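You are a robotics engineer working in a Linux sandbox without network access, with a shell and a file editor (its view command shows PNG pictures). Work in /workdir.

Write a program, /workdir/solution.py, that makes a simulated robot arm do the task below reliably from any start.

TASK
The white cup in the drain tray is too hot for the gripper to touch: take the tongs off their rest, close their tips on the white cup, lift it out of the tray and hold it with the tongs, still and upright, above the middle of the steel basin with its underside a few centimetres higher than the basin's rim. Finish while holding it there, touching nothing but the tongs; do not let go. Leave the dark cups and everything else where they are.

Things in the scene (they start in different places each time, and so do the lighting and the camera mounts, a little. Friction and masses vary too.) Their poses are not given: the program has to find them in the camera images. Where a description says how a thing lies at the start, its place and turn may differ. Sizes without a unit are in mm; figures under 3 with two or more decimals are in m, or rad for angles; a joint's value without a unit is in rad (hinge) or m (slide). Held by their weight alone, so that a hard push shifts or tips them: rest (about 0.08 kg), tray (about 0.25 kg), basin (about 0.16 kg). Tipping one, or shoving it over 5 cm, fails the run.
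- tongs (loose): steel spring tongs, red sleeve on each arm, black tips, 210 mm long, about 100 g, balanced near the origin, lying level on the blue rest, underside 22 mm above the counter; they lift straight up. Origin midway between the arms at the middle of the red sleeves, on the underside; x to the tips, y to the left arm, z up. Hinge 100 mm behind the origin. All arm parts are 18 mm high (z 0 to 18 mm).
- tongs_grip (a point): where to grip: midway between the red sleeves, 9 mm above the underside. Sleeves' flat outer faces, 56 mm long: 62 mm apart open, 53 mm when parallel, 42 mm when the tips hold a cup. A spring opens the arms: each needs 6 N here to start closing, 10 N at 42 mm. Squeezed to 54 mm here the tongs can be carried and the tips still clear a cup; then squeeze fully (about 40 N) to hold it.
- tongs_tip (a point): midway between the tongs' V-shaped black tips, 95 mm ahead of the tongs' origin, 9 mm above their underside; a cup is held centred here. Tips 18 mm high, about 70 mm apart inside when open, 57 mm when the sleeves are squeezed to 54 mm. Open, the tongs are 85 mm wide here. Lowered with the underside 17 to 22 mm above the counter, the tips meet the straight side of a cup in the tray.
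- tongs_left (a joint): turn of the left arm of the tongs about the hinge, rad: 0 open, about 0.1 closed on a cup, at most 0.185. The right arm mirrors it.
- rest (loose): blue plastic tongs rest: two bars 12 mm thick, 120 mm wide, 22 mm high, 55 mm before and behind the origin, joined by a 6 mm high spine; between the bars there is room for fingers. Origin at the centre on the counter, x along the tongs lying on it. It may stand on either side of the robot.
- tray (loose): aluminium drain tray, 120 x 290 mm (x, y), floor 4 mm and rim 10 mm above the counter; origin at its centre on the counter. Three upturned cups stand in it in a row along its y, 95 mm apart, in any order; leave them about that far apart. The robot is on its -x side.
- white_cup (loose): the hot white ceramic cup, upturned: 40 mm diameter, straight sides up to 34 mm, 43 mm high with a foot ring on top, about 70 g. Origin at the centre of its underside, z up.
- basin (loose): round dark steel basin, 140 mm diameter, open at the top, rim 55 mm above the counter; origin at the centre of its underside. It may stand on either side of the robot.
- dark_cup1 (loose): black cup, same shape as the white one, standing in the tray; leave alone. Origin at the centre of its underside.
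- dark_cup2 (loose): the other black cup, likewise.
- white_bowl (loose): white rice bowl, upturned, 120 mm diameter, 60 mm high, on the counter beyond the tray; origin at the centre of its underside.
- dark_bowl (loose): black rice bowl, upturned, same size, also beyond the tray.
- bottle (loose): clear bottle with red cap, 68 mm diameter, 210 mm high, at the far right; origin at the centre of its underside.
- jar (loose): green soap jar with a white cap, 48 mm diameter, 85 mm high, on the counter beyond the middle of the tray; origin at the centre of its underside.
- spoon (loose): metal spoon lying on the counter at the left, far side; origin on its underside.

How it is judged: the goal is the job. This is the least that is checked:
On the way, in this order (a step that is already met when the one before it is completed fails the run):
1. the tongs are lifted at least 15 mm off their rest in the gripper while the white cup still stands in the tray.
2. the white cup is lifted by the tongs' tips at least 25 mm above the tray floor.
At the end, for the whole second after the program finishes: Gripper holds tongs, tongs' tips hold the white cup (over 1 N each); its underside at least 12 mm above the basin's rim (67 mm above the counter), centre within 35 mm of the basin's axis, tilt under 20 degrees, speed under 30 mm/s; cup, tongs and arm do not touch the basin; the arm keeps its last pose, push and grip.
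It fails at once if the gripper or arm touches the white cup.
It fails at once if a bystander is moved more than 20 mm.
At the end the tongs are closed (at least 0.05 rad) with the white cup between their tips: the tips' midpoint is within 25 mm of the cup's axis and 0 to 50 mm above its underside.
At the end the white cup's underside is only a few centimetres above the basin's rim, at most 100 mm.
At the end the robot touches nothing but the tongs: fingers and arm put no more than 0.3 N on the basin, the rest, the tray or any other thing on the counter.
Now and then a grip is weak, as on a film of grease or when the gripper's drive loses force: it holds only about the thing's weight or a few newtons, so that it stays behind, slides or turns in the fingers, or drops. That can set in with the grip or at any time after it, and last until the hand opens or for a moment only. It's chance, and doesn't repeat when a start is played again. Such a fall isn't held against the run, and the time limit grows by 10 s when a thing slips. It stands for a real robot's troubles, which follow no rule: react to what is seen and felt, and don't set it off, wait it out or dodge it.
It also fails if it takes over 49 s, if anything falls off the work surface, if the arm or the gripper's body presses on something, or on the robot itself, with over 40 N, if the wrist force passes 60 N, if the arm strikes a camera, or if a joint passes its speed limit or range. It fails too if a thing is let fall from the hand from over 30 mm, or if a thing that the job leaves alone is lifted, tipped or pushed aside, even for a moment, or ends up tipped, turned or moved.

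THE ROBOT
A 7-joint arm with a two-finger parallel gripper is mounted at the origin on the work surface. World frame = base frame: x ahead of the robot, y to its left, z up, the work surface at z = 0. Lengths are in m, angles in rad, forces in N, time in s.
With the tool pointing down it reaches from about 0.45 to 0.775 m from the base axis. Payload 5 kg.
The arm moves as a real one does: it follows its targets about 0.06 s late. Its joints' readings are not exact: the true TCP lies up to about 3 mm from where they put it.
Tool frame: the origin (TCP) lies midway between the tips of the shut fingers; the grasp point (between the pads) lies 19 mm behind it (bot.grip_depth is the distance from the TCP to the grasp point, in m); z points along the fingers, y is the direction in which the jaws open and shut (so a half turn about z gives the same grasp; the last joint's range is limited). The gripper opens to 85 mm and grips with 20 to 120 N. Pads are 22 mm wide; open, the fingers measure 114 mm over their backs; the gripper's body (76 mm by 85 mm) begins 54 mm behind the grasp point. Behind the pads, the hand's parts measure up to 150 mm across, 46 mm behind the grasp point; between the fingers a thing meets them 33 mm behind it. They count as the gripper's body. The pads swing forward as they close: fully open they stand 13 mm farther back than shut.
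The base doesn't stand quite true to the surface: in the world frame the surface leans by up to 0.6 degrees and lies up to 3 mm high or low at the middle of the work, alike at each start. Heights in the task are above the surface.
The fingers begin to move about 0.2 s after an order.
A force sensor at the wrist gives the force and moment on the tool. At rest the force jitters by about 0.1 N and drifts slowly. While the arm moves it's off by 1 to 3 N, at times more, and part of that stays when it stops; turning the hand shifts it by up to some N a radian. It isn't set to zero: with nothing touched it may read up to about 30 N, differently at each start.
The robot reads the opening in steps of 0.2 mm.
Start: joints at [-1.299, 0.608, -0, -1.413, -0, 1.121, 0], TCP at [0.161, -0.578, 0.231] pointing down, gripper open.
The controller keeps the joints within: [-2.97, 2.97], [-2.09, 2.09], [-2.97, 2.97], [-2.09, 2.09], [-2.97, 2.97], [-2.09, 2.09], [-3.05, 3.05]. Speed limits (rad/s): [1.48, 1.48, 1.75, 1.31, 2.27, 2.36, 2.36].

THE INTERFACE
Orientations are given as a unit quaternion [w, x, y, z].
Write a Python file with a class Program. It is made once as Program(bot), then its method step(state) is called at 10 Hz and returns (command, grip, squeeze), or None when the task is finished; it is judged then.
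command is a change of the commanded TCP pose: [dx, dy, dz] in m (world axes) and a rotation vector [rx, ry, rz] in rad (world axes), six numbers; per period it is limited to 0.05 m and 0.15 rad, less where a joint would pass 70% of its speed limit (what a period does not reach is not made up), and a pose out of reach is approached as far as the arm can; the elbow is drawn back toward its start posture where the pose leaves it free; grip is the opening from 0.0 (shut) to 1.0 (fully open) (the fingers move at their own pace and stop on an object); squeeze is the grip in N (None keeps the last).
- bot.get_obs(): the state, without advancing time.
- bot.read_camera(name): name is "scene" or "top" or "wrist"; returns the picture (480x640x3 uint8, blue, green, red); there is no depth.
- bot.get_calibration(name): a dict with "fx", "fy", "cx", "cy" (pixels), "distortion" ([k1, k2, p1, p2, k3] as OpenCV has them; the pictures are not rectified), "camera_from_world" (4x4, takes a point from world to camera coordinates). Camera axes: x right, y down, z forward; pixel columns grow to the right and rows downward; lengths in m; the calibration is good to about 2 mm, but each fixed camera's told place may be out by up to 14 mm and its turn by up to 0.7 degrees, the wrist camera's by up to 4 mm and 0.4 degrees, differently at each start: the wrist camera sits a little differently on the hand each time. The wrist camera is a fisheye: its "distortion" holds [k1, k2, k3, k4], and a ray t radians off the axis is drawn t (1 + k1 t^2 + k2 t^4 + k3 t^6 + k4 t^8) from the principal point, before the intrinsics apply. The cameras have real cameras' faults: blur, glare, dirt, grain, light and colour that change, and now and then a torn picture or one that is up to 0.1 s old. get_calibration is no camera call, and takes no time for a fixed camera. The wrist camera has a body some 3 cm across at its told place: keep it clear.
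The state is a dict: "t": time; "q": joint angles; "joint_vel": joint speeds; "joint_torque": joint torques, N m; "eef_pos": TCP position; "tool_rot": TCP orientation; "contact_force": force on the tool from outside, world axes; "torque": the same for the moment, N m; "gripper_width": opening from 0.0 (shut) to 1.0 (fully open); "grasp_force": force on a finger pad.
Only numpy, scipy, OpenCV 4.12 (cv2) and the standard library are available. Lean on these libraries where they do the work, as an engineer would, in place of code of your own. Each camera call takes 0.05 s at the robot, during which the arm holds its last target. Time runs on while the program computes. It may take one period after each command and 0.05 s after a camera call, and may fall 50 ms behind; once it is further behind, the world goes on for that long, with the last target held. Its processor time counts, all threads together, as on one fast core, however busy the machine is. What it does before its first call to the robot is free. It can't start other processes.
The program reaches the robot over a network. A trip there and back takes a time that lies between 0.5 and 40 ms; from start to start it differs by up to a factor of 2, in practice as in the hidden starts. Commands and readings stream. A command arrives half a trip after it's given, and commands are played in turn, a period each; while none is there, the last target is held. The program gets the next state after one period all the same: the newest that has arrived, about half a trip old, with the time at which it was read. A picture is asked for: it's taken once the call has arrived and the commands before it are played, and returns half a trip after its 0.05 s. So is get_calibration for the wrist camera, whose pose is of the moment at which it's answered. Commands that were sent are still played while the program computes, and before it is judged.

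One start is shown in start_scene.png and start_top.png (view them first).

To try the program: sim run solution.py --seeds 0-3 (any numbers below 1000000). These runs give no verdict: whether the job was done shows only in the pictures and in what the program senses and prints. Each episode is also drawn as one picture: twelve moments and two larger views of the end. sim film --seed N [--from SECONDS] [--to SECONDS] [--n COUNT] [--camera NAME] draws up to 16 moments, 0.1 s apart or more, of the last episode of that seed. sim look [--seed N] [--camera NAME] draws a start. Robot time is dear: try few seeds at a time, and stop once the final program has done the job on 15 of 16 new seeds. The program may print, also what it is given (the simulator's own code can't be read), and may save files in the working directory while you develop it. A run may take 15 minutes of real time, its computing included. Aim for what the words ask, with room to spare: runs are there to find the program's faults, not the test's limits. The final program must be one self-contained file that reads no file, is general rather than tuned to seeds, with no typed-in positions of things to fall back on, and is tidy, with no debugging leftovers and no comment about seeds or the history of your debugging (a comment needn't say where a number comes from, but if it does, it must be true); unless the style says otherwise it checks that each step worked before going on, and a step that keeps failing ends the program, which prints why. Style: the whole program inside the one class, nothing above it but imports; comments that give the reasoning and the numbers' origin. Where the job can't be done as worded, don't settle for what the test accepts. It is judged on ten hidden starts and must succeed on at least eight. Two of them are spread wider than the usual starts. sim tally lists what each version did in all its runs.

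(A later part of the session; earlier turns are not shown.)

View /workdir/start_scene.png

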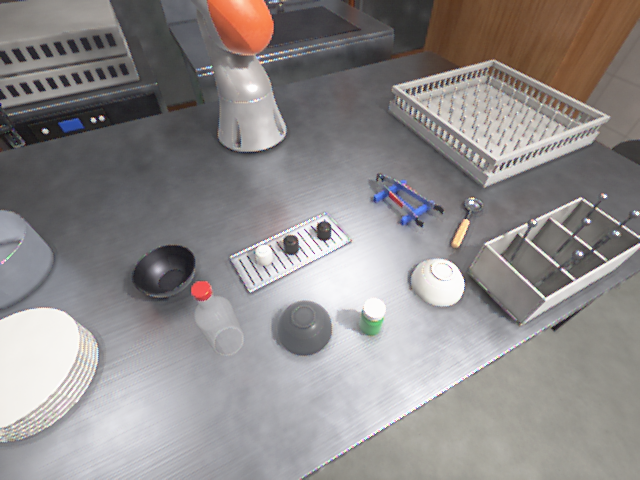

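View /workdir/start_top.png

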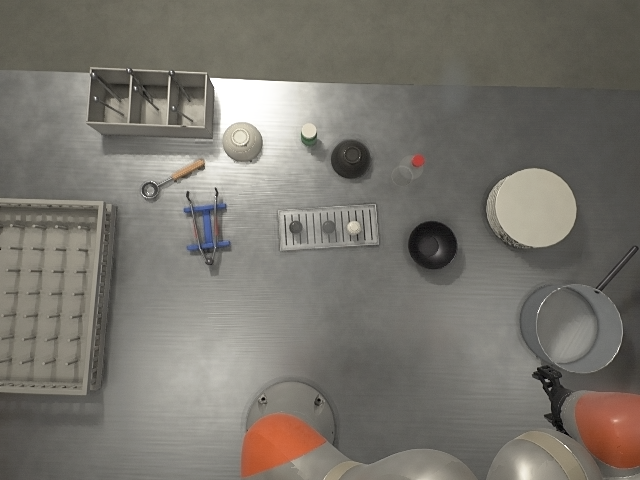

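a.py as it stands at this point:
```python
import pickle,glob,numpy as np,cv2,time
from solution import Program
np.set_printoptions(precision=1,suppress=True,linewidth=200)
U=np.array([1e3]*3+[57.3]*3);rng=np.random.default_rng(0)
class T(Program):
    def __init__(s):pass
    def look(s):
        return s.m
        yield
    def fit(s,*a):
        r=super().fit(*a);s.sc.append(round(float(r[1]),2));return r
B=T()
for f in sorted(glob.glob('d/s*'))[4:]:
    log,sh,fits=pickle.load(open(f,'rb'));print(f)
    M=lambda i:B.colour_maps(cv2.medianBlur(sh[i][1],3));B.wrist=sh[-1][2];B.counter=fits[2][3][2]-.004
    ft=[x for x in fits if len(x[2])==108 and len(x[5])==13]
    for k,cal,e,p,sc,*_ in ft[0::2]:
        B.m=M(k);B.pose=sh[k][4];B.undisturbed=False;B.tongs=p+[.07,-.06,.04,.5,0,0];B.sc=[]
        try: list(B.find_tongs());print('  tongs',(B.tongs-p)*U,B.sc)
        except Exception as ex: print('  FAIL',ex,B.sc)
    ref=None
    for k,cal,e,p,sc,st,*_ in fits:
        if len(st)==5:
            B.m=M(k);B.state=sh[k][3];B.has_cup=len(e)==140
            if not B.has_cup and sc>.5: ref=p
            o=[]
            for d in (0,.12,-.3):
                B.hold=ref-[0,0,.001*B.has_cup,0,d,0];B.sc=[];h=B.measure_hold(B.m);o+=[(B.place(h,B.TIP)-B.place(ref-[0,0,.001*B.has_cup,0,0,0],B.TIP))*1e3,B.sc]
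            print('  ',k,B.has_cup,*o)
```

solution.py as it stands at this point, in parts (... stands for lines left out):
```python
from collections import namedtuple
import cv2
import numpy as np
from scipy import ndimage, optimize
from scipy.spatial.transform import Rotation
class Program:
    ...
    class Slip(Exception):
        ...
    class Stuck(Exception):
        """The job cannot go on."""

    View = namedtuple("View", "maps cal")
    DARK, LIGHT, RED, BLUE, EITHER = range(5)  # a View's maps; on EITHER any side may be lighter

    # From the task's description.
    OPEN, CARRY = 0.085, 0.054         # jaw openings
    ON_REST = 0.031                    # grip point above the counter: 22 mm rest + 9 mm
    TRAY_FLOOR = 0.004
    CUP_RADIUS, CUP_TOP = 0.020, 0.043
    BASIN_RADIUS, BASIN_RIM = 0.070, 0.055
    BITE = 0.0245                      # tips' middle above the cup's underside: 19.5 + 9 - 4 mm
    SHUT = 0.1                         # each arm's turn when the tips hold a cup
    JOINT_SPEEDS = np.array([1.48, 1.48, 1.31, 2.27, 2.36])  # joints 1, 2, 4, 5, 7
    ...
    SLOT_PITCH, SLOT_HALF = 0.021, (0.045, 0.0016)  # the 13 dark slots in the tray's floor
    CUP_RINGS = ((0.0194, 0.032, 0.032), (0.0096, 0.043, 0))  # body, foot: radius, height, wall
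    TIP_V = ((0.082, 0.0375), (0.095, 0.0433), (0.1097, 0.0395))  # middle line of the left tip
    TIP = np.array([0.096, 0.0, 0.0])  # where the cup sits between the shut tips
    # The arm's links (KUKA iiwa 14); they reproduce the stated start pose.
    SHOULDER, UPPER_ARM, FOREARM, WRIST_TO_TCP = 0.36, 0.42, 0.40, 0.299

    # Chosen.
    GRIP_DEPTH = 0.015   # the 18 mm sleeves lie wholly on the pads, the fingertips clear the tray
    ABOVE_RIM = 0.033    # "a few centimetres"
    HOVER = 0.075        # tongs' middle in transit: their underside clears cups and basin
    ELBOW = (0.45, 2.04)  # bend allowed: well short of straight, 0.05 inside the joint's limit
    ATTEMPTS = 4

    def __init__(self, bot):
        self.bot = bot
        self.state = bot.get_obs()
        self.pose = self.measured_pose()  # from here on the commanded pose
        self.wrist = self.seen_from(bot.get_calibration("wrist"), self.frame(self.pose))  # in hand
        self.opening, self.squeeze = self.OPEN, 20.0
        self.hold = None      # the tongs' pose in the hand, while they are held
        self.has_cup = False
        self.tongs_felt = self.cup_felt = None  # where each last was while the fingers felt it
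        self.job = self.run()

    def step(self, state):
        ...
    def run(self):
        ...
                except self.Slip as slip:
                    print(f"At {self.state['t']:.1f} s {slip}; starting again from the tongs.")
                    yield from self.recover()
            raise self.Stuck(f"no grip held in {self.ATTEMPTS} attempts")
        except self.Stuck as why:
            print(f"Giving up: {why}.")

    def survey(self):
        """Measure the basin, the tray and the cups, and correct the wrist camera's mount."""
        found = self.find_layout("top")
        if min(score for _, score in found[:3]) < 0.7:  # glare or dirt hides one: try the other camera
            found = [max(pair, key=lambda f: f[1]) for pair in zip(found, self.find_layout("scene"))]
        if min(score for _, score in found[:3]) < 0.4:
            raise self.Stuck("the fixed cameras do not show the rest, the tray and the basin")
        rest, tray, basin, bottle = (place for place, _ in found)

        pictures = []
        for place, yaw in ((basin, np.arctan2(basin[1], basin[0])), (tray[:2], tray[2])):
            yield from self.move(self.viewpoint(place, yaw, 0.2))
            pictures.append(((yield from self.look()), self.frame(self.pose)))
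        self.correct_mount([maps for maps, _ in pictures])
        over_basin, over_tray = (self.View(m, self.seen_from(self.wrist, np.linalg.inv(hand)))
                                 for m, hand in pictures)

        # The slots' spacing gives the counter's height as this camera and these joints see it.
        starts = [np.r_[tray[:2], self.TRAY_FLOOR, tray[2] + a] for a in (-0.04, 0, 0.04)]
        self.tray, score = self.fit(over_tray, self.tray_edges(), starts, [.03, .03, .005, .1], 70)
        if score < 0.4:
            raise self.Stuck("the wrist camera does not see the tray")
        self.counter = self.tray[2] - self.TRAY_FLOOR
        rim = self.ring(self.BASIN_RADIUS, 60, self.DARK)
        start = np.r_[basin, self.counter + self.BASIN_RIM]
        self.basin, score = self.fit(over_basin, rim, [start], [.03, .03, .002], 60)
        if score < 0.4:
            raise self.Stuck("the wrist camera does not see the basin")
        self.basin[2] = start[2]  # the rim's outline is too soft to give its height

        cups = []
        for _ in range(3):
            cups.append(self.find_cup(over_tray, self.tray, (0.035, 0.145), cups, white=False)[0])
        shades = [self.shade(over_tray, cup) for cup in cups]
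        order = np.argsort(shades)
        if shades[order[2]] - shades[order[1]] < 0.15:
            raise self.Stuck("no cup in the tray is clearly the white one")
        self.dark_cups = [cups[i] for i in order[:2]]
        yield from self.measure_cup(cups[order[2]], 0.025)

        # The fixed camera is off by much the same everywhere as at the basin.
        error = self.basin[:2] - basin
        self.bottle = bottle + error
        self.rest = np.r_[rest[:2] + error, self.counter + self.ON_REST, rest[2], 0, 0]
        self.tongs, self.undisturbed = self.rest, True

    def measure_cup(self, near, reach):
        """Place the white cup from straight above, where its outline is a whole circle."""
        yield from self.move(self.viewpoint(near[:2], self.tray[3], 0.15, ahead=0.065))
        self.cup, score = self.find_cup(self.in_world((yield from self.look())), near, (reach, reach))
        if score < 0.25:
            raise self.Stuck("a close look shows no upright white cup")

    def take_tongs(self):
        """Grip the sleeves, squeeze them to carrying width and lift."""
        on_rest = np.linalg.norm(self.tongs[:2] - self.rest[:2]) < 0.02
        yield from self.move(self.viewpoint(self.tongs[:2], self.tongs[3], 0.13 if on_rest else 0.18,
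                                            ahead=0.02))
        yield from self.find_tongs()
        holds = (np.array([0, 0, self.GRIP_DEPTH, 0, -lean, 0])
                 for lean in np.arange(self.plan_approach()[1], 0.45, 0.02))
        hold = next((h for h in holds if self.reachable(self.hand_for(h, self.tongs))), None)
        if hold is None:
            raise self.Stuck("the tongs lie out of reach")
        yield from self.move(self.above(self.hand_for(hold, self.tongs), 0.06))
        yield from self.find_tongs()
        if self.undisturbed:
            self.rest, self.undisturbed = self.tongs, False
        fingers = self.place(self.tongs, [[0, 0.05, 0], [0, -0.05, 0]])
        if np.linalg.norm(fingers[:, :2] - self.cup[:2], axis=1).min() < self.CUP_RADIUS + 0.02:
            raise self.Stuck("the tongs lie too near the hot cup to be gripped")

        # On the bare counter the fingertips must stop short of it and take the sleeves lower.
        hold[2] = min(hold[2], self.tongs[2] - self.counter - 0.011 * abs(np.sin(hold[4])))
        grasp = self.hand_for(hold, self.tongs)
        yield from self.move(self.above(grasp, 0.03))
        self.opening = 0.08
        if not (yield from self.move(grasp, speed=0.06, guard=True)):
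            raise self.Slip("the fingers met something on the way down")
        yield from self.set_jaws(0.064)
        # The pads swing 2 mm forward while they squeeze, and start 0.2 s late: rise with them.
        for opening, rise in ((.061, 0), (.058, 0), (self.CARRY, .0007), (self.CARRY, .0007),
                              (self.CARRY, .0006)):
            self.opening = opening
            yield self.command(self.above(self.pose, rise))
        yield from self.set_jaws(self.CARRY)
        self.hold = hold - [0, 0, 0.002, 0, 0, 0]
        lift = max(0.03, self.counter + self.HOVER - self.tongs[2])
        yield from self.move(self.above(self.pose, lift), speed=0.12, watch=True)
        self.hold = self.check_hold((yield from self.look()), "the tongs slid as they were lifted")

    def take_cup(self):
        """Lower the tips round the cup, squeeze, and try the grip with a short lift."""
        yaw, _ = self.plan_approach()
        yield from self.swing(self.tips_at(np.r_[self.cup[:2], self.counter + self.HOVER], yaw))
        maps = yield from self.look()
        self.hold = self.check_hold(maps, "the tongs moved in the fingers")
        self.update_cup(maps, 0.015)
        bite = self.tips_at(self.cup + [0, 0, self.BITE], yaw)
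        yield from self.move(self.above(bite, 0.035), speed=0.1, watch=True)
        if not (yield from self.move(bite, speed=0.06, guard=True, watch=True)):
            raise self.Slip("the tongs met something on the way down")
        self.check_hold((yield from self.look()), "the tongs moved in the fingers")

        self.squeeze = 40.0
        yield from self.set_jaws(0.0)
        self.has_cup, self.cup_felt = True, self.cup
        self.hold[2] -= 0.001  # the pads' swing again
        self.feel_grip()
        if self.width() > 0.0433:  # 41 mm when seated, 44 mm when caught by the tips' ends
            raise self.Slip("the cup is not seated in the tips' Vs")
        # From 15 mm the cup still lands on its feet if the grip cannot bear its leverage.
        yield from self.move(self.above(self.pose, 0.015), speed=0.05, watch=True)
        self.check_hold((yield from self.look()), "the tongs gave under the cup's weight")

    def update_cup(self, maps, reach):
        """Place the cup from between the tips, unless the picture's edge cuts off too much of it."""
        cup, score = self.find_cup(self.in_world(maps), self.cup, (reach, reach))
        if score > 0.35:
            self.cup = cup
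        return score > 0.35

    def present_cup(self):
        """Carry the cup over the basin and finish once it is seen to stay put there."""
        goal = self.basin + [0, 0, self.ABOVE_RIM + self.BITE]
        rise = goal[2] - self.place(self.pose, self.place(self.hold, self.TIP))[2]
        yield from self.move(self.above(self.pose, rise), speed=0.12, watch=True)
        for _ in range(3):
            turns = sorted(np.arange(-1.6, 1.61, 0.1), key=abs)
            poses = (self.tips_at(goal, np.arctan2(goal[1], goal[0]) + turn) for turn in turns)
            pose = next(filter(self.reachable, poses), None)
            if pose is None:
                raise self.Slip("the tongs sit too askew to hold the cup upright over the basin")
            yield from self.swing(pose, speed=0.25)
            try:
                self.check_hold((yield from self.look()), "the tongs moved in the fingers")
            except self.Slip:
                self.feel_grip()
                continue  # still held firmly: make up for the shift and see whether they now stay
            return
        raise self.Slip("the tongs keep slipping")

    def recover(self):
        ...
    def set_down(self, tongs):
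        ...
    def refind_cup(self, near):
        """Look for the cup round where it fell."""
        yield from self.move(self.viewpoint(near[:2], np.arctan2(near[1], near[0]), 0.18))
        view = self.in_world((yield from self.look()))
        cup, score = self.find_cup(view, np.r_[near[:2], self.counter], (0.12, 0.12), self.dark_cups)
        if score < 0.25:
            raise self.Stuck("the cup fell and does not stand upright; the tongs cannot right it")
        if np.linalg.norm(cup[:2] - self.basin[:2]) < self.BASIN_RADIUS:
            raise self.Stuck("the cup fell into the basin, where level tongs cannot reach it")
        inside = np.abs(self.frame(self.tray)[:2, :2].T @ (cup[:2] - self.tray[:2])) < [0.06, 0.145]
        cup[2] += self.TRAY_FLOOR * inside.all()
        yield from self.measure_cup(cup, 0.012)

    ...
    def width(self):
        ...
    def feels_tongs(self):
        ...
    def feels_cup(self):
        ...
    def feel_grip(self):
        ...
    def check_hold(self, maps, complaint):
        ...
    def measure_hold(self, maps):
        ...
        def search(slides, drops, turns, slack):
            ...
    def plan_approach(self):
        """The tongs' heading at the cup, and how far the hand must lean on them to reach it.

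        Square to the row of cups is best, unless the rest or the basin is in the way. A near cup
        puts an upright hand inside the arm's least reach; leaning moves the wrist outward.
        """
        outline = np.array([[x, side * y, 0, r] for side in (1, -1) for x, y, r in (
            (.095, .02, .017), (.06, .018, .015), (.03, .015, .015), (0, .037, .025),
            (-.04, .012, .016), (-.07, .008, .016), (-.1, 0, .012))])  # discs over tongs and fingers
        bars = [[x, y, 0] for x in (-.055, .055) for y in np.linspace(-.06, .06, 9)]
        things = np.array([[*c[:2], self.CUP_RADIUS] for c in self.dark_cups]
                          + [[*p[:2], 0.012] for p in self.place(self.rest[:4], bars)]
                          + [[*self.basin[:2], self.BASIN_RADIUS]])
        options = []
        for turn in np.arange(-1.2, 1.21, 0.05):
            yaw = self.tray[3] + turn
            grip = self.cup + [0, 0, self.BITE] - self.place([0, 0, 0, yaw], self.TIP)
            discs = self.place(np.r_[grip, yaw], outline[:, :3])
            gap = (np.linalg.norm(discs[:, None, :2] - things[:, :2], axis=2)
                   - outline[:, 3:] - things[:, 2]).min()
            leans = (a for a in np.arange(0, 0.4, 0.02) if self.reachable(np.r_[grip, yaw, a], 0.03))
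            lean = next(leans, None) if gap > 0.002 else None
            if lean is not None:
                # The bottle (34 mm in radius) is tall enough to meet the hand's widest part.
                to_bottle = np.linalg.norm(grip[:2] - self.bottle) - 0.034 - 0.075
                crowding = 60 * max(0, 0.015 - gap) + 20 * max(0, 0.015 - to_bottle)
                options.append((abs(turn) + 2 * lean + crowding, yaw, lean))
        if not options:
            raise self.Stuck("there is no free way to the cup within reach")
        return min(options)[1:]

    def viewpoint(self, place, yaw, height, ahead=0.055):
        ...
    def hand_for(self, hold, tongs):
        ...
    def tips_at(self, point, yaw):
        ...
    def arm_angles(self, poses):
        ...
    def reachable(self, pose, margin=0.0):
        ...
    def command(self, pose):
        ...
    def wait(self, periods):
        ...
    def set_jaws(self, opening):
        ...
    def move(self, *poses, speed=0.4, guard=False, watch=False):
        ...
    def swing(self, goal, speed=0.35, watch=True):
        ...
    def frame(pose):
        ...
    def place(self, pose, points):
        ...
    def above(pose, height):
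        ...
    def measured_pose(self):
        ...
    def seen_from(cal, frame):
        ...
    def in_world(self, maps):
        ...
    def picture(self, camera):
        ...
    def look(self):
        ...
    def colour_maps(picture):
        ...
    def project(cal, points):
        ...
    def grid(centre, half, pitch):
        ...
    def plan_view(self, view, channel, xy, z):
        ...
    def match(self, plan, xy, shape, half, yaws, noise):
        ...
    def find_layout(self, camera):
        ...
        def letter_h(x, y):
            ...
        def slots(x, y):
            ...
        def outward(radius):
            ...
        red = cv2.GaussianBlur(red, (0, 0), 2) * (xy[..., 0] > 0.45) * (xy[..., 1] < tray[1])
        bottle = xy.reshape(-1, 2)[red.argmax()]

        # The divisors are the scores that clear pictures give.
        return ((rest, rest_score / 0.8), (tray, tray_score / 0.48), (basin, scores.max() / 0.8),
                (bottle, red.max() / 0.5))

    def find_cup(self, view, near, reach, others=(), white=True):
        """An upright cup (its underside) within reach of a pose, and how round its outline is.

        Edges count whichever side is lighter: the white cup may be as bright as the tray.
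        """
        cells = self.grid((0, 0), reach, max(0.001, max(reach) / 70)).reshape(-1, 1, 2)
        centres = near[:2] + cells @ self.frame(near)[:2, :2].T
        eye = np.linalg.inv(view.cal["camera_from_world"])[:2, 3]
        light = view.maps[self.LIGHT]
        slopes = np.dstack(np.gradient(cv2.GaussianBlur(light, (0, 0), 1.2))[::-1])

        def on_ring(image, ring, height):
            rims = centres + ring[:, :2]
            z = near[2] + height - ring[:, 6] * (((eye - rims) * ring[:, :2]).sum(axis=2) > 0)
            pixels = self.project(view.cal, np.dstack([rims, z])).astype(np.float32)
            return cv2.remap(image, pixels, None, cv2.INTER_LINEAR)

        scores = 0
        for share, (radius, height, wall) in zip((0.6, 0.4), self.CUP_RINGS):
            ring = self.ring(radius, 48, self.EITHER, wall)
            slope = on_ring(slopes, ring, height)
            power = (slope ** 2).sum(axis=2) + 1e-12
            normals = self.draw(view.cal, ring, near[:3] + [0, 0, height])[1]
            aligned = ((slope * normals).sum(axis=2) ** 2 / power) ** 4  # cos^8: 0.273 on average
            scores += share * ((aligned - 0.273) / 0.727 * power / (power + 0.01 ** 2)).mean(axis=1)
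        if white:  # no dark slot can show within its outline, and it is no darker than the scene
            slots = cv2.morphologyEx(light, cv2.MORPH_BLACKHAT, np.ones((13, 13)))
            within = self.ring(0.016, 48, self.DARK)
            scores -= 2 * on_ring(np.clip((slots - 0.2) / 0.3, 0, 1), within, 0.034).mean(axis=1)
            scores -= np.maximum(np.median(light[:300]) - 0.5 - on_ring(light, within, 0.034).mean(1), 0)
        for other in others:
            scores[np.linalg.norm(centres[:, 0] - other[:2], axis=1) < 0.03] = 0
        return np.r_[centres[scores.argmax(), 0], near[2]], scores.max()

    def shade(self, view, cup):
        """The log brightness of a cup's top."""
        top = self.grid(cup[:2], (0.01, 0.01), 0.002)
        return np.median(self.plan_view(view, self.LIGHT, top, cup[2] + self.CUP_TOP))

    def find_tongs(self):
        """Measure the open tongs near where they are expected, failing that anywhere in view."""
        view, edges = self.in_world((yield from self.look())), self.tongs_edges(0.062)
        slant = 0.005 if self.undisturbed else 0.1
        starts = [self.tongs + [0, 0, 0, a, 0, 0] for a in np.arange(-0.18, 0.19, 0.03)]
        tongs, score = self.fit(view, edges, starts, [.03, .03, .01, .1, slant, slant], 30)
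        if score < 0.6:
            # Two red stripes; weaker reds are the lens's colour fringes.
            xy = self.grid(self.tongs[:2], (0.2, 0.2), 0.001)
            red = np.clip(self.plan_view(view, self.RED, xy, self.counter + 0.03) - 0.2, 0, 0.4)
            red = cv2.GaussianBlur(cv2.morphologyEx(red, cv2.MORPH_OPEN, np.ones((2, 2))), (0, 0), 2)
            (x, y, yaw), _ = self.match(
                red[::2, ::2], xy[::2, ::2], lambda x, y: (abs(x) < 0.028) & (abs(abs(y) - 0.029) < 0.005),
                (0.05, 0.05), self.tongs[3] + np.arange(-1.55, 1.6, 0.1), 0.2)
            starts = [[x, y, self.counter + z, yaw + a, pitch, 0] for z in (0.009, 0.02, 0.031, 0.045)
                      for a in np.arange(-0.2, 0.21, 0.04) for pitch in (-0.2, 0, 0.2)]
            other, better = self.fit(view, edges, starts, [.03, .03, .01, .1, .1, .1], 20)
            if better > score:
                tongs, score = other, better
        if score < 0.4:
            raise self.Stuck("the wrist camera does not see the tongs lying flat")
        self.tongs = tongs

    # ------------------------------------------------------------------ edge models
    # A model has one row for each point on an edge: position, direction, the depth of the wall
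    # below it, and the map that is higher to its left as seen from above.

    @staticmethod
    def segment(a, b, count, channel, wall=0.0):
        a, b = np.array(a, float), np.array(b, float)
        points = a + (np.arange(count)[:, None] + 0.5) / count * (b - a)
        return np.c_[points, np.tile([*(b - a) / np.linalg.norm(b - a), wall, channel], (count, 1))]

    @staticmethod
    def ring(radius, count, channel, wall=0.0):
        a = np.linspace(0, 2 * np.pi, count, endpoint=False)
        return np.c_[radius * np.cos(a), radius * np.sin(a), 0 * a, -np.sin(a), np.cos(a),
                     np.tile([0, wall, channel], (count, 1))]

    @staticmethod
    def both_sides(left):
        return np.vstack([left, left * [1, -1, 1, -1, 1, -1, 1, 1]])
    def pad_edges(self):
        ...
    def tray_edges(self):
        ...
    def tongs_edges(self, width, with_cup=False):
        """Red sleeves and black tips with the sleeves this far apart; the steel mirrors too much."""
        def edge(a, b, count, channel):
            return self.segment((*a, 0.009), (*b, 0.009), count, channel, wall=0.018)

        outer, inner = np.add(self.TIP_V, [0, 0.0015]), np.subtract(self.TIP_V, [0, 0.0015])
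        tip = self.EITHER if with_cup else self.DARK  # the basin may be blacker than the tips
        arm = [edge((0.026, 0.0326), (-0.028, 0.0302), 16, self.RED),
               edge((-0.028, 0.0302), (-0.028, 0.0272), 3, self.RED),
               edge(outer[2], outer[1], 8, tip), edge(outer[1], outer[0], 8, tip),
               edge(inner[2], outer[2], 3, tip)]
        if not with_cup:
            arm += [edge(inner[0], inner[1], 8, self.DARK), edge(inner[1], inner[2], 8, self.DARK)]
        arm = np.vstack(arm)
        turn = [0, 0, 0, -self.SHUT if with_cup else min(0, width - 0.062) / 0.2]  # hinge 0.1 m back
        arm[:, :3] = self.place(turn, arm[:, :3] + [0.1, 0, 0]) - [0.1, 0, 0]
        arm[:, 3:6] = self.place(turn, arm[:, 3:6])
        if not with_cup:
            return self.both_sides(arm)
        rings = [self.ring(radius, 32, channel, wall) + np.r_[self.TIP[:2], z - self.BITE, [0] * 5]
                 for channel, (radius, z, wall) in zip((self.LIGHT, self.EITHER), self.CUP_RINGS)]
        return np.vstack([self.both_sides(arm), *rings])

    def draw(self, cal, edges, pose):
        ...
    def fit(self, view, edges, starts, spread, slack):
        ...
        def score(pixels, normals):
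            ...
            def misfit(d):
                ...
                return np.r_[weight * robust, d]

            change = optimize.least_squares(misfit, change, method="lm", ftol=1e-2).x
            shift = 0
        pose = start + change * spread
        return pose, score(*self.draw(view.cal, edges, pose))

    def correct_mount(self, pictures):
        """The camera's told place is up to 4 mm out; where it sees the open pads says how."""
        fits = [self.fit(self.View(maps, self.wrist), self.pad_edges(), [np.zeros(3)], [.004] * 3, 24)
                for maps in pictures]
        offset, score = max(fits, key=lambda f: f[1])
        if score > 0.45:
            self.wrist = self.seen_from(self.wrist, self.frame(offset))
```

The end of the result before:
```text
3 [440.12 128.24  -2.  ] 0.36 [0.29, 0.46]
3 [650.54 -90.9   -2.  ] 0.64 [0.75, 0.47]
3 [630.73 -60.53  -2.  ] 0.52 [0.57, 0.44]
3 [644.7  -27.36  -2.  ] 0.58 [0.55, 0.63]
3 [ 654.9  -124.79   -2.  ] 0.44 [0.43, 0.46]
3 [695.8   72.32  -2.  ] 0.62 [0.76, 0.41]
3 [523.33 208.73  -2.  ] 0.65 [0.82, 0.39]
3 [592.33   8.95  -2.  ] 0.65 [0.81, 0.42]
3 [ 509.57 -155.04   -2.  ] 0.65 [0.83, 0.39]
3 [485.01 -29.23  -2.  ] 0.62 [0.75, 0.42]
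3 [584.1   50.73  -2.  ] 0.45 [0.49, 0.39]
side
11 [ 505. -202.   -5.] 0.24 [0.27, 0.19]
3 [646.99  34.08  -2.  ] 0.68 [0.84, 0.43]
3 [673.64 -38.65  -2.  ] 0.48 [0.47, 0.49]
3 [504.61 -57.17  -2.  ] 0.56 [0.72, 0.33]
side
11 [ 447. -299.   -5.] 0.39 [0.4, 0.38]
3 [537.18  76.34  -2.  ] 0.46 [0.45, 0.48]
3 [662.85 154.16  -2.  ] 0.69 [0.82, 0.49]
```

```bash
cd /workdir; python3 - <<'E'
s=open('solution.py').read()
def rep(a,b,n=1):
    global s
    assert s.count(a)==n,(a,s.count(a))
    s=s.replace(a,b)
def sec(a,b,new):
    global s
    i=s.index(a);j=s.index(b,i);s=s[:i]+new+s[j:]
sec("        self.pose = self.measured_pose()  # from here","        self.job = self.run()",'''        self.pose = self.measured_pose()  # from here on, the commanded pose
        self.told = self.seen_from(bot.get_calibration("wrist"), self.frame(self.pose))
        self.wrist, self.mount_score = self.told, 0.0  # the wrist camera, in the hand frame
        self.opening, self.squeeze = self.OPEN, 20.0
        self.hold = None                        # the tongs' pose in the hand, while they are held
        self.has_cup = self.cup_fell = False
        self.tongs_felt = self.cup_felt = None  # where each last was while the fingers felt it
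        self.undisturbed = True                 # the tongs still lie level, as at the start
        # Found by survey().
        self.counter = self.tray = self.basin = self.bottle = None
        self.rest = self.tongs = self.cup = self.dark_cups = None
''')
sec("    def survey(self):","        holds = (np.array",'''    def survey(self):
        """Find everything, and measure the basin, the tray and the cups from close by."""
        found = self.find_layout("top")
        if min(score for _, score in found[:3]) < 0.7:  # glare or dirt: try the other camera too
            found = [max(two, key=lambda f: f[1]) for two in zip(found, self.find_layout("scene"))]
        if min(score for _, score in found[:3]) < 0.4:
            raise self.Stuck("the fixed cameras do not show the rest, the tray and the basin")
        rest, tray, basin, bottle = (place for place, _ in found)

        self.basin = yield from self.observe(
            self.viewpoint(basin, np.arctan2(basin[1], basin[0]), 0.2),
            lambda view: self.find_basin(view, basin), "the basin")
        self.tray, cup, self.dark_cups = yield from self.observe(
            self.viewpoint(tray[:2], tray[2], 0.2),
            lambda view: self.find_tray(view, tray), "a tray with one white cup")
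        self.counter = self.tray[2] - self.TRAY_FLOOR
        self.basin[2] = self.counter + self.BASIN_RIM
        yield from self.measure_cup(cup, 0.025)

        # The fixed camera is off by much the same everywhere as at the basin.
        error = self.basin[:2] - basin
        self.bottle = bottle + error
        self.tongs = self.rest = np.r_[rest[:2] + error, self.counter + self.ON_REST, rest[2], 0, 0]

    def observe(self, pose, find, what):
        """What find(view) sees from a pose. Glare and dirt move with the camera, so step aside."""
        for aside in (0, 0.03, -0.03):
            yield from self.move(np.r_[self.place(pose, [0, aside, 0]), pose[3:]])
            maps = yield from self.look()
            if self.mount_score < 0.75:
                self.correct_mount(maps)
            found = find(self.in_world(maps))
            if found is not None:
                return found
        raise self.Stuck(f"the wrist camera does not see {what}")

    def measure_cup(self, near, reach):
        """Place the white cup from straight above, where its outline is a whole circle."""
        self.cup = yield from self.observe(
            self.viewpoint(near[:2], self.tray[3], 0.15, ahead=0.065),
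            lambda view: self.find_white_cup(view, near, reach), "the white cup standing upright")

    def take_tongs(self):
        """Grip the sleeves, squeeze them to carrying width and lift."""
        on_rest = np.linalg.norm(self.tongs[:2] - self.rest[:2]) < 0.02
        overview = self.viewpoint(self.tongs[:2], self.tongs[3], 0.13 if on_rest else 0.18, 0.02)
        self.tongs = yield from self.observe(overview, self.find_tongs, "the tongs lying flat")
''')
rep('''        yield from self.move(self.above(self.hand_for(hold, self.tongs), 0.06))
        yield from self.find_tongs()
''','''        self.tongs = yield from self.observe(self.above(self.hand_for(hold, self.tongs), 0.06),
                                             self.find_tongs, "the tongs from close by")
''')
rep("[1], 0.45, 0.02))","[1], 0.5, 0.02))")
rep('''            raise self.Slip("the cup is not seated in the tips' Vs")
''','''            if self.cup_fell:
                raise self.Stuck("the fallen cup does not seat in the tips: it must be on its side")
            raise self.Slip("the cup is not seated in the tips' Vs")
''')
sec('''        """Place the cup from between the tips''',"    def present_cup",'''        """Place the cup from between the tips, if enough of it is in the picture; say if it was."""
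        cup = self.find_white_cup(self.in_world(maps), self.cup, reach, least=0.35)
        if cup is not None:
            self.cup = cup
        return cup is not None

''')
sec("        yield from self.move(self.viewpoint(near[:2], np.arctan2","        if np.linalg.norm(cup[:2] - self.basin",'''        self.cup_fell = True
        cup = yield from self.observe(
            self.viewpoint(near[:2], np.arctan2(near[1], near[0]), 0.18),
            lambda view: self.find_white_cup(view, np.r_[near[:2], self.counter], 0.12),
            "the fallen cup standing upright")
''')
sec("    def shade(self",'''        slant = 0.005''','''    def shade(self, view, cup):
        """The log brightness of a cup's top."""
        top = self.grid(cup[:2], (0.01, 0.01), 0.002)
        return np.median(self.plan_view(view, self.LIGHT, top, cup[2] + self.CUP_TOP))

    # ------------------------------------------------------------------ measuring from the wrist
    # Each find_ returns None if its score is nearer that of a wrong match than of a true one.
    # True matches score 0.6 to 0.9 in fit() and 0.35 to 0.7 in find_cup(); wrong ones up to 0.35
    # and 0.25. The slack of 60 to 70 pixels covers the fixed camera's error of up to 30 mm.

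    def correct_mount(self, maps):
        """The camera's told place is up to 4 mm out; where it sees the open pads says how."""
        offset, score = self.fit(self.View(maps, self.told), self.pad_edges(), [np.zeros(3)],
                                 [.004, .004, .004], 24)
        if score > max(0.45, self.mount_score):
            self.wrist, self.mount_score = self.seen_from(self.told, self.frame(offset)), score

    def find_basin(self, view, near):
        """The middle of the basin's rim. Its outline is too soft to give the height well."""
        rim = self.ring(self.BASIN_RADIUS, 60, self.DARK)
        basin, score = self.fit(view, rim, [np.r_[near, self.BASIN_RIM]], [.03, .03, .002], 60)
        return basin if score > 0.45 else None

    def find_tray(self, view, near):
        """The pose of the tray's floor, whose height the slots' spacing gives; white and dark cups."""
        starts = [np.r_[near[:2], self.TRAY_FLOOR, near[2] + a] for a in (-0.04, 0, 0.04)]
        tray, score = self.fit(view, self.tray_edges(), starts, [.03, .03, .005, .1], 70)
        cups = []
        for white in (True, False, False):
            cups.append(self.find_cup(view, tray, (0.035, 0.145), cups, white)[0])
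        cups.sort(key=lambda cup: self.shade(view, cup))
        lighter = self.shade(view, cups[2]) - self.shade(view, cups[1])  # 0.5 or more as a rule
        return (tray, cups[2], cups[:2]) if score > 0.45 and lighter > 0.15 else None

    def find_white_cup(self, view, near, reach, least=0.25):
        cup, score = self.find_cup(view, near, (reach, reach), self.dark_cups, white=True)
        return cup if score > least else None

    def find_tongs(self, view):
        """The open tongs near where they are expected or, failing that, anywhere in view."""
        edges = self.tongs_edges(self.SLEEVES)
''')
sec('''        if score < 0.4:
            raise self.Stuck("the wrist camera does not see the tongs''',"    # ------------------------------------------------------------------ edge models","        return tongs if score > 0.4 else None\n\n")
s=s[:s.index("\n    def correct_mount(self, pictures)")]
rep("def find_cup(self, view, near, reach, others=(), white=True):","def find_cup(self, view, near, reach, others, white):")
rep("min(0, width - 0.062) / 0.2]  # hinge 0.1 m back","min(0, width - self.SLEEVES) / 0.2]")
rep("        turn = [0, 0, 0, -self.SHUT","        # The arm turns about the hinge, 0.1 m behind the grip point.\n        turn = [0, 0, 0, -self.SHUT")
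rep("    ON_REST = 0.031 ","    SLEEVES = 0.062                    # the open tongs' width at the grip point\n    ON_REST = 0.031 ")
rep("ELBOW = (0.45, 2.04)","ELBOW = (0.35, 2.04)")
rep("np.arange(0, 0.4, 0.02)","np.arange(0, 0.45, 0.02)")
rep("lean = next(leans, None) if gap > 0.002 else None","lean = next(leans, None) if gap > -0.003 else None  # the discs are a little large")
open('solution.py','w').write(s)
E
python3 -m pyflakes solution.py; awk 'length>100{print FNR": "length}' solution.py | tr '\n' ' '; cat solution.py | head -430
```

```text
259: 101 271: 106 310: 103 337: 106 357: 101 369: 102 409: 101 446: 101 655: 105 684: 103 708: 101 710: 107 712: 102 754: 102 758: 101 834: 104 from collections import namedtuple

import cv2
import numpy as np
from scipy import ndimage, optimize
from scipy.spatial.transform import Rotation


class Program:
    """Lift the hot white cup with the tongs and hold it above the basin.

    A fixed camera says roughly where the rest, the tray and the basin are. The wrist camera,
    its mount corrected from the sight of the finger pads, then measures each of them by fitting
    a model of its edges. The job is a generator that yields one command a period.

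    The hand frame is at the TCP: x toward the camera, y left, z up the fingers. A pose is
    [x, y, z, yaw, pitch, roll], cut short where the remainder is zero; with a positive pitch the
    fingers point back toward the robot. The tongs' frame is at their grip point. Units: m, rad, N.
    """

    class Slip(Exception):
        """A grip did not hold: put things down and grip afresh."""

    class Stuck(Exception):
        """The job cannot go on."""

    View = namedtuple("View", "maps cal")
    DARK, LIGHT, RED, BLUE, EITHER = range(5)  # a View's maps; on EITHER any side may be lighter

    # From the task's description.
    OPEN, CARRY = 0.085, 0.054         # jaw openings
    SLEEVES = 0.062                    # the open tongs' width at the grip point
    ON_REST = 0.031                    # grip point above the counter: 22 mm rest + 9 mm
    TRAY_FLOOR = 0.004
    CUP_RADIUS, CUP_TOP = 0.020, 0.043
    BASIN_RADIUS, BASIN_RIM = 0.070, 0.055
    BITE = 0.0245                      # tips' middle above the cup's underside: 19.5 + 9 - 4 mm
    SHUT = 0.1                         # each arm's turn when the tips hold a cup
    JOINT_SPEEDS = np.array([1.48, 1.48, 1.31, 2.27, 2.36])  # joints 1, 2, 4, 5, 7

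    # Measured in wrist pictures.
    SLOT_PITCH, SLOT_HALF = 0.021, (0.045, 0.0016)  # the 13 dark slots in the tray's floor
    CUP_RINGS = ((0.0194, 0.032, 0.032), (0.0096, 0.043, 0))  # body, foot: radius, height, wall
    TIP_V = ((0.082, 0.0375), (0.095, 0.0433), (0.1097, 0.0395))  # middle line of the left tip
    TIP = np.array([0.096, 0.0, 0.0])  # where the cup sits between the shut tips

    # The arm's links (KUKA iiwa 14); they reproduce the stated start pose.
    SHOULDER, UPPER_ARM, FOREARM, WRIST_TO_TCP = 0.36, 0.42, 0.40, 0.299

    # Chosen.
    GRIP_DEPTH = 0.015   # the 18 mm sleeves lie wholly on the pads, the fingertips clear the tray
    ABOVE_RIM = 0.033    # "a few centimetres"
    HOVER = 0.075        # tongs' middle in transit: their underside clears cups and basin
    ELBOW = (0.35, 2.04)  # bend allowed: well short of straight, 0.05 inside the joint's limit
    ATTEMPTS = 4

    def __init__(self, bot):
        self.bot = bot
        self.state = bot.get_obs()
        self.pose = self.measured_pose()  # from here on, the commanded pose
        self.told = self.seen_from(bot.get_calibration("wrist"), self.frame(self.pose))
        self.wrist, self.mount_score = self.told, 0.0  # the wrist camera, in the hand frame
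        self.opening, self.squeeze = self.OPEN, 20.0
        self.hold = None                        # the tongs' pose in the hand, while they are held
        self.has_cup = self.cup_fell = False
        self.tongs_felt = self.cup_felt = None  # where each last was while the fingers felt it
        self.undisturbed = True                 # the tongs still lie level, as at the start
        # Found by survey().
        self.counter = self.tray = self.basin = self.bottle = None
        self.rest = self.tongs = self.cup = self.dark_cups = None
        self.job = self.run()

    def step(self, state):
        self.state = state
        if self.hold is not None and self.feels_tongs():
            hand = self.measured_pose()
            self.tongs_felt = np.r_[self.place(hand, self.hold[:3]), hand[3]]
            if self.has_cup and self.feels_cup():
                self.cup_felt = self.place(hand, self.place(self.hold, self.TIP))
        command = next(self.job, None)
        if command is None:
            return None
        return command, self.opening / self.OPEN, self.squeeze

    # ------------------------------------------------------------------ the job

    def run(self):
        try:
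            yield from self.survey()
            for _ in range(self.ATTEMPTS):
                try:
                    yield from self.take_tongs()
                    yield from self.take_cup()
                    yield from self.present_cup()
                    print("Holding the white cup above the basin.")
                    return
                except self.Slip as slip:
                    print(f"At {self.state['t']:.1f} s {slip}; starting again from the tongs.")
                    yield from self.recover()
            raise self.Stuck(f"no grip held in {self.ATTEMPTS} attempts")
        except self.Stuck as why:
            print(f"Giving up: {why}.")

    def survey(self):
        """Find everything, and measure the basin, the tray and the cups from close by."""
        found = self.find_layout("top")
        if min(score for _, score in found[:3]) < 0.7:  # glare or dirt: try the other camera too
            found = [max(two, key=lambda f: f[1]) for two in zip(found, self.find_layout("scene"))]
        if min(score for _, score in found[:3]) < 0.4:
            raise self.Stuck("the fixed cameras do not show the rest, the tray and the basin")
        rest, tray, basin, bottle = (place for place, _ in found)

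        self.basin = yield from self.observe(
            self.viewpoint(basin, np.arctan2(basin[1], basin[0]), 0.2),
            lambda view: self.find_basin(view, basin), "the basin")
        self.tray, cup, self.dark_cups = yield from self.observe(
            self.viewpoint(tray[:2], tray[2], 0.2),
            lambda view: self.find_tray(view, tray), "a tray with one white cup")
        self.counter = self.tray[2] - self.TRAY_FLOOR
        self.basin[2] = self.counter + self.BASIN_RIM
        yield from self.measure_cup(cup, 0.025)

        # The fixed camera is off by much the same everywhere as at the basin.
        error = self.basin[:2] - basin
        self.bottle = bottle + error
        self.tongs = self.rest = np.r_[rest[:2] + error, self.counter + self.ON_REST, rest[2], 0, 0]

    def observe(self, pose, find, what):
        """What find(view) sees from a pose. Glare and dirt move with the camera, so step aside."""
        for aside in (0, 0.03, -0.03):
            yield from self.move(np.r_[self.place(pose, [0, aside, 0]), pose[3:]])
            maps = yield from self.look()
            if self.mount_score < 0.75:
                self.correct_mount(maps)
            found = find(self.in_world(maps))
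            if found is not None:
                return found
        raise self.Stuck(f"the wrist camera does not see {what}")

    def measure_cup(self, near, reach):
        """Place the white cup from straight above, where its outline is a whole circle."""
        self.cup = yield from self.observe(
            self.viewpoint(near[:2], self.tray[3], 0.15, ahead=0.065),
            lambda view: self.find_white_cup(view, near, reach), "the white cup standing upright")

    def take_tongs(self):
        """Grip the sleeves, squeeze them to carrying width and lift."""
        on_rest = np.linalg.norm(self.tongs[:2] - self.rest[:2]) < 0.02
        overview = self.viewpoint(self.tongs[:2], self.tongs[3], 0.13 if on_rest else 0.18, 0.02)
        self.tongs = yield from self.observe(overview, self.find_tongs, "the tongs lying flat")
        holds = (np.array([0, 0, self.GRIP_DEPTH, 0, -lean, 0])
                 for lean in np.arange(self.plan_approach()[1], 0.5, 0.02))
        hold = next((h for h in holds if self.reachable(self.hand_for(h, self.tongs))), None)
        if hold is None:
            raise self.Stuck("the tongs lie out of reach")
        self.tongs = yield from self.observe(self.above(self.hand_for(hold, self.tongs), 0.06),
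                                             self.find_tongs, "the tongs from close by")
        if self.undisturbed:
            self.rest, self.undisturbed = self.tongs, False
        fingers = self.place(self.tongs, [[0, 0.05, 0], [0, -0.05, 0]])
        if np.linalg.norm(fingers[:, :2] - self.cup[:2], axis=1).min() < self.CUP_RADIUS + 0.02:
            raise self.Stuck("the tongs lie too near the hot cup to be gripped")

        # On the bare counter the fingertips must stop short of it and take the sleeves lower.
        hold[2] = min(hold[2], self.tongs[2] - self.counter - 0.011 * abs(np.sin(hold[4])))
        grasp = self.hand_for(hold, self.tongs)
        yield from self.move(self.above(grasp, 0.03))
        self.opening = 0.08
        if not (yield from self.move(grasp, speed=0.06, guard=True)):
            raise self.Slip("the fingers met something on the way down")
        yield from self.set_jaws(0.064)
        # The pads swing 2 mm forward while they squeeze, and start 0.2 s late: rise with them.
        for opening, rise in ((.061, 0), (.058, 0), (self.CARRY, .0007), (self.CARRY, .0007),
                              (self.CARRY, .0006)):
            self.opening = opening
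            yield self.command(self.above(self.pose, rise))
        yield from self.set_jaws(self.CARRY)
        self.hold = hold - [0, 0, 0.002, 0, 0, 0]
        lift = max(0.03, self.counter + self.HOVER - self.tongs[2])
        yield from self.move(self.above(self.pose, lift), speed=0.12, watch=True)
        self.hold = self.check_hold((yield from self.look()), "the tongs slid as they were lifted")

    def take_cup(self):
        """Lower the tips round the cup, squeeze, and try the grip with a short lift."""
        yaw, _ = self.plan_approach()
        yield from self.swing(self.tips_at(np.r_[self.cup[:2], self.counter + self.HOVER], yaw))
        maps = yield from self.look()
        self.hold = self.check_hold(maps, "the tongs moved in the fingers")
        self.update_cup(maps, 0.015)
        bite = self.tips_at(self.cup + [0, 0, self.BITE], yaw)
        yield from self.move(self.above(bite, 0.035), speed=0.1, watch=True)
        if not (yield from self.move(bite, speed=0.06, guard=True, watch=True)):
            raise self.Slip("the tongs met something on the way down")
        self.check_hold((yield from self.look()), "the tongs moved in the fingers")

        self.squeeze = 40.0
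        yield from self.set_jaws(0.0)
        self.has_cup, self.cup_felt = True, self.cup
        self.hold[2] -= 0.001  # the pads' swing again
        self.feel_grip()
        if self.width() > 0.0433:  # 41 mm when seated, 44 mm when caught by the tips' ends
            if self.cup_fell:
                raise self.Stuck("the fallen cup does not seat in the tips: it must be on its side")
            raise self.Slip("the cup is not seated in the tips' Vs")
        # From 15 mm the cup still lands on its feet if the grip cannot bear its leverage.
        yield from self.move(self.above(self.pose, 0.015), speed=0.05, watch=True)
        self.check_hold((yield from self.look()), "the tongs gave under the cup's weight")

    def update_cup(self, maps, reach):
        """Place the cup from between the tips, if enough of it is in the picture; say if it was."""
        cup = self.find_white_cup(self.in_world(maps), self.cup, reach, least=0.35)
        if cup is not None:
            self.cup = cup
        return cup is not None

    def present_cup(self):
        """Carry the cup over the basin and finish once it is seen to stay put there."""
        goal = self.basin + [0, 0, self.ABOVE_RIM + self.BITE]
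        rise = goal[2] - self.place(self.pose, self.place(self.hold, self.TIP))[2]
        yield from self.move(self.above(self.pose, rise), speed=0.12, watch=True)
        for _ in range(3):
            turns = sorted(np.arange(-1.6, 1.61, 0.1), key=abs)
            poses = (self.tips_at(goal, np.arctan2(goal[1], goal[0]) + turn) for turn in turns)
            pose = next(filter(self.reachable, poses), None)
            if pose is None:
                raise self.Slip("the tongs sit too askew to hold the cup upright over the basin")
            yield from self.swing(pose, speed=0.25)
            try:
                self.check_hold((yield from self.look()), "the tongs moved in the fingers")
            except self.Slip:
                self.feel_grip()
                continue  # still held firmly: make up for the shift and see whether they now stay
            return
        raise self.Slip("the tongs keep slipping")

    def recover(self):
        """Set down whatever is still held and open the hand, which a weak grip needs."""
        yield from self.wait(2)
        cup_astray = self.has_cup
        if self.has_cup and self.feels_cup():
            self.hold = self.measure_hold((yield from self.look()))
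            yaw, _ = self.plan_approach()
            yield from self.set_down(np.r_[self.cup + [0, 0, self.BITE]
                                           - self.place([0, 0, 0, yaw], self.TIP), yaw])
        self.has_cup, self.squeeze = False, 20.0
        if self.hold is not None:
            yield from self.set_jaws(self.CARRY)
            clear = max(self.pose[2], self.counter + self.HOVER - self.hold[2])
            yield from self.move(np.r_[self.pose[:2], clear, self.pose[3:]], speed=0.1)
            maps = yield from self.look()
            if cup_astray and np.linalg.norm(self.cup_felt[:2] - self.cup[:2]) < 0.04:
                cup_astray = not self.update_cup(maps, 0.03)
            self.hold = self.measure_hold(maps)
            yield from self.set_down(self.rest)
        if self.tongs_felt is not None:
            self.tongs = np.r_[self.tongs_felt, 0, 0]
        self.hold = self.tongs_felt = None
        yield from self.set_jaws(self.OPEN)
        yield from self.move(np.r_[self.pose[:2], max(self.pose[2], 0.11), self.pose[3:]], speed=0.2)
        if cup_astray:
            yield from self.refind_cup(self.cup_felt)

    def set_down(self, tongs):
        """Bring the tongs, if they are still in the hand, to a pose [x, y, z, yaw].

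        The hand leans to hold them as level as its reach allows; landing levels them fully.
        """
        if not self.feels_tongs():
            return
        for pitch in np.linspace(self.hold[4], -self.pose[4], 10):
            goal = self.hand_for(np.r_[self.hold[:3], 0, pitch], np.r_[tongs[:4], 0]) + [0, 0, .001, 0, 0]
            if self.reachable(goal):
                break
        if np.linalg.norm(goal[:2] - self.pose[:2]) > 0.02:
            droop = 0.12 * abs(np.sin(self.hold[4] + self.pose[4])) + 0.015 * self.has_cup
            z = max(self.pose[2], self.counter + self.HOVER + droop - self.hold[2])
            yield from self.move(np.r_[self.pose[:2], z, self.pose[3:]], speed=0.1)
            yield from self.swing(np.r_[goal[:2], z, goal[3:]], speed=0.3, watch=False)
            if not self.feels_tongs():
                return
            yield from self.move(self.above(goal, 0.015), speed=0.1, guard=True)
        yield from self.move(goal, speed=0.04, guard=True)

    def refind_cup(self, near):
        """Look for the cup round where it fell."""
        self.cup_fell = True
        cup = yield from self.observe(
            self.viewpoint(near[:2], np.arctan2(near[1], near[0]), 0.18),
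            lambda view: self.find_white_cup(view, np.r_[near[:2], self.counter], 0.12),
            "the fallen cup standing upright")
        if np.linalg.norm(cup[:2] - self.basin[:2]) < self.BASIN_RADIUS:
            raise self.Stuck("the cup fell into the basin, where level tongs cannot reach it")
        inside = np.abs(self.frame(self.tray)[:2, :2].T @ (cup[:2] - self.tray[:2])) < [0.06, 0.145]
        cup[2] += self.TRAY_FLOOR * inside.all()
        yield from self.measure_cup(cup, 0.012)

    # ------------------------------------------------------------------ checks on the grip

    def width(self):
        return self.state["gripper_width"] * self.OPEN

    def feels_tongs(self):
        return self.state["grasp_force"] > 0.5

    def feels_cup(self):
        """A cup stops the sleeves at about 42 mm; empty tongs shut much farther."""
        return self.feels_tongs() and 0.037 < self.width() < 0.046

    def feel_grip(self):
        """Raise Slip unless the fingers feel a firm grip: 40 N with the cup, else the spring's 7 N."""
        force, width = self.state["grasp_force"], self.width()
        if self.has_cup and not (force > 15 and self.feels_cup()):
            raise self.Slip(f"the grip on the cup gave way ({width * 1e3:.0f} mm, {force:.0f} N)")
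        if not self.has_cup and not (force > 3 and width < self.CARRY + 0.004):
            raise self.Slip(f"the grip on the tongs gave way ({width * 1e3:.0f} mm, {force:.0f} N)")

    def check_hold(self, maps, complaint):
        """The tongs' pose in the hand; raises Slip if their tips have strayed by over 8 mm."""
        self.feel_grip()
        hold = self.measure_hold(maps)
        if np.linalg.norm(self.place(hold, self.TIP) - self.place(self.hold, self.TIP)) > 0.008:
            self.hold = hold
            raise self.Slip(complaint)
        return hold

    def measure_hold(self, maps):
        """The tongs' pose in the hand. Between flat pads they can only slide and pitch."""
        view, edges = self.View(maps, self.wrist), self.tongs_edges(self.width(), self.has_cup)

        def search(slides, drops, turns, slack):
            starts = [self.hold + [x, 0, z, 0, a, 0] for x in slides for z in drops for a in turns]
            return self.fit(view, edges, starts, [.005, .001, .002, .015, .03, .003], slack)

        # A pose farther from the last one must explain the picture clearly better to be believed.
        hold, score = search(np.linspace(-.004, .004, 5), [0], [0], 6)
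        if score < 0.6:
            other, better = search(np.linspace(-.008, .008, 5), [-.004, 0], np.linspace(-.18, .18, 13), 6)
            if better > score + 0.04:
                hold, score = other, better
        if score < 0.37 and self.feels_tongs():
            other, better = search(np.linspace(-.024, .024, 13), [-.012, -.006, 0],
                                   np.linspace(-.4, .7, 23), 6)
            if better > score + 0.06:
                hold, score = other, better
        return hold if score > 0.2 else self.hold.copy()

    # ------------------------------------------------------------------ planning

    def plan_approach(self):
        """The tongs' heading at the cup, and how far the hand must lean on them to reach it.

        Square to the row of cups is best, unless the rest or the basin is in the way. A near cup
        puts an upright hand inside the arm's least reach; leaning moves the wrist outward.
        """
        outline = np.array([[x, side * y, 0, r] for side in (1, -1) for x, y, r in (
            (.095, .02, .017), (.06, .018, .015), (.03, .015, .015), (0, .037, .025),
            (-.04, .012, .016), (-.07, .008, .016), (-.1, 0, .012))])  # discs over tongs and fingers
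        bars = [[x, y, 0] for x in (-.055, .055) for y in np.linspace(-.06, .06, 9)]
        things = np.array([[*c[:2], self.CUP_RADIUS] for c in self.dark_cups]
                          + [[*p[:2], 0.012] for p in self.place(self.rest[:4], bars)]
                          + [[*self.basin[:2], self.BASIN_RADIUS]])
        options = []
        for turn in np.arange(-1.2, 1.21, 0.05):
            yaw = self.tray[3] + turn
            grip = self.cup + [0, 0, self.BITE] - self.place([0, 0, 0, yaw], self.TIP)
            discs = self.place(np.r_[grip, yaw], outline[:, :3])
            gap = (np.linalg.norm(discs[:, None, :2] - things[:, :2], axis=2)
                   - outline[:, 3:] - things[:, 2]).min()
            leans = (a for a in np.arange(0, 0.45, 0.02) if self.reachable(np.r_[grip, yaw, a], 0.03))
            lean = next(leans, None) if gap > -0.003 else None  # the discs are a little large
            if lean is not None:
                # The bottle (34 mm in radius) is tall enough to meet the hand's widest part.
                to_bottle = np.linalg.norm(grip[:2] - self.bottle) - 0.034 - 0.075
                crowding = 60 * max(0, 0.015 - gap) + 20 * max(0, 0.015 - to_bottle)
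                options.append((abs(turn) + 2 * lean + crowding, yaw, lean))
        if not options:
            raise self.Stuck("there is no free way to the cup within reach")
        return min(options)[1:]

    def viewpoint(self, place, yaw, height, ahead=0.055):
        """A hand pose with the place in the picture's clear part, ahead of the fingers."""
        pose = np.r_[self.place([*place, height, yaw], [-ahead, 0, 0]), yaw, 0]
        radius = np.hypot(*pose[:2])
        pose[:2] *= np.clip(radius, 0.43, 0.75) / radius
        return pose

    def hand_for(self, hold, tongs):
        """The hand pose that puts tongs held like this at that pose (their roll is let be)."""
        turn = [tongs[3] - hold[3], tongs[4] - hold[4]]
        return np.r_[tongs[:3] - self.place([0, 0, 0, *turn], hold[:3]), turn]

    def tips_at(self, point, yaw):
        """The hand pose that holds the tongs level with their tips round a point."""
        grip = point - self.place([0, 0, 0, yaw], self.TIP)
        return self.hand_for(self.hold, np.r_[grip, yaw, 0])

    def arm_angles(self, poses):
        """Joints 1, 2 and 4 for hand poses, the elbow being above the line to the wrist."""
        x, y, z = (poses[..., :3] + Rotation.from_euler("ZY", poses[..., 3:]).apply(
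            [0, 0, self.WRIST_TO_TCP]) - [0, 0, self.SHOULDER]).T
        a, b = self.UPPER_ARM, self.FOREARM
        bend = np.arccos(np.clip((x * x + y * y + z * z - a * a - b * b) / (2 * a * b), -1, 1))
        lift = np.arctan2(np.hypot(x, y), z) - np.arctan2(b * np.sin(bend), a + b * np.cos(bend))
        return np.arctan2(y, x), lift, bend

    def reachable(self, pose, margin=0.0):
        """Whether the elbow stays in its range and the wrist bent, clear of its singularity."""
        _, lift, bend = self.arm_angles(pose)
        return self.ELBOW[0] < bend < self.ELBOW[1] - margin and np.pi - lift - bend + pose[4] > 0.25

    # ------------------------------------------------------------------ motion

    def command(self, pose):
        """The command that takes the commanded pose to this one."""
        new, old = Rotation.from_euler("ZY", [pose[3:], self.pose[3:]])
        shift, self.pose = pose[:3] - self.pose[:3], pose
        return np.r_[shift, (new * old.inv()).as_rotvec()]

    def wait(self, periods):
        for _ in range(periods):
            yield np.zeros(6)

    def set_jaws(self, opening):
        """Order an opening and wait until the fingers have got there or stand still."""
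        self.opening, widths = opening, [self.width()]
        while abs(widths[-1] - opening) > 0.001 and len(widths) < 20:
            yield from self.wait(1)
            widths.append(self.width())
            if len(widths) > 5 and np.ptp(widths[-3:]) < 0.0003:
                break
```

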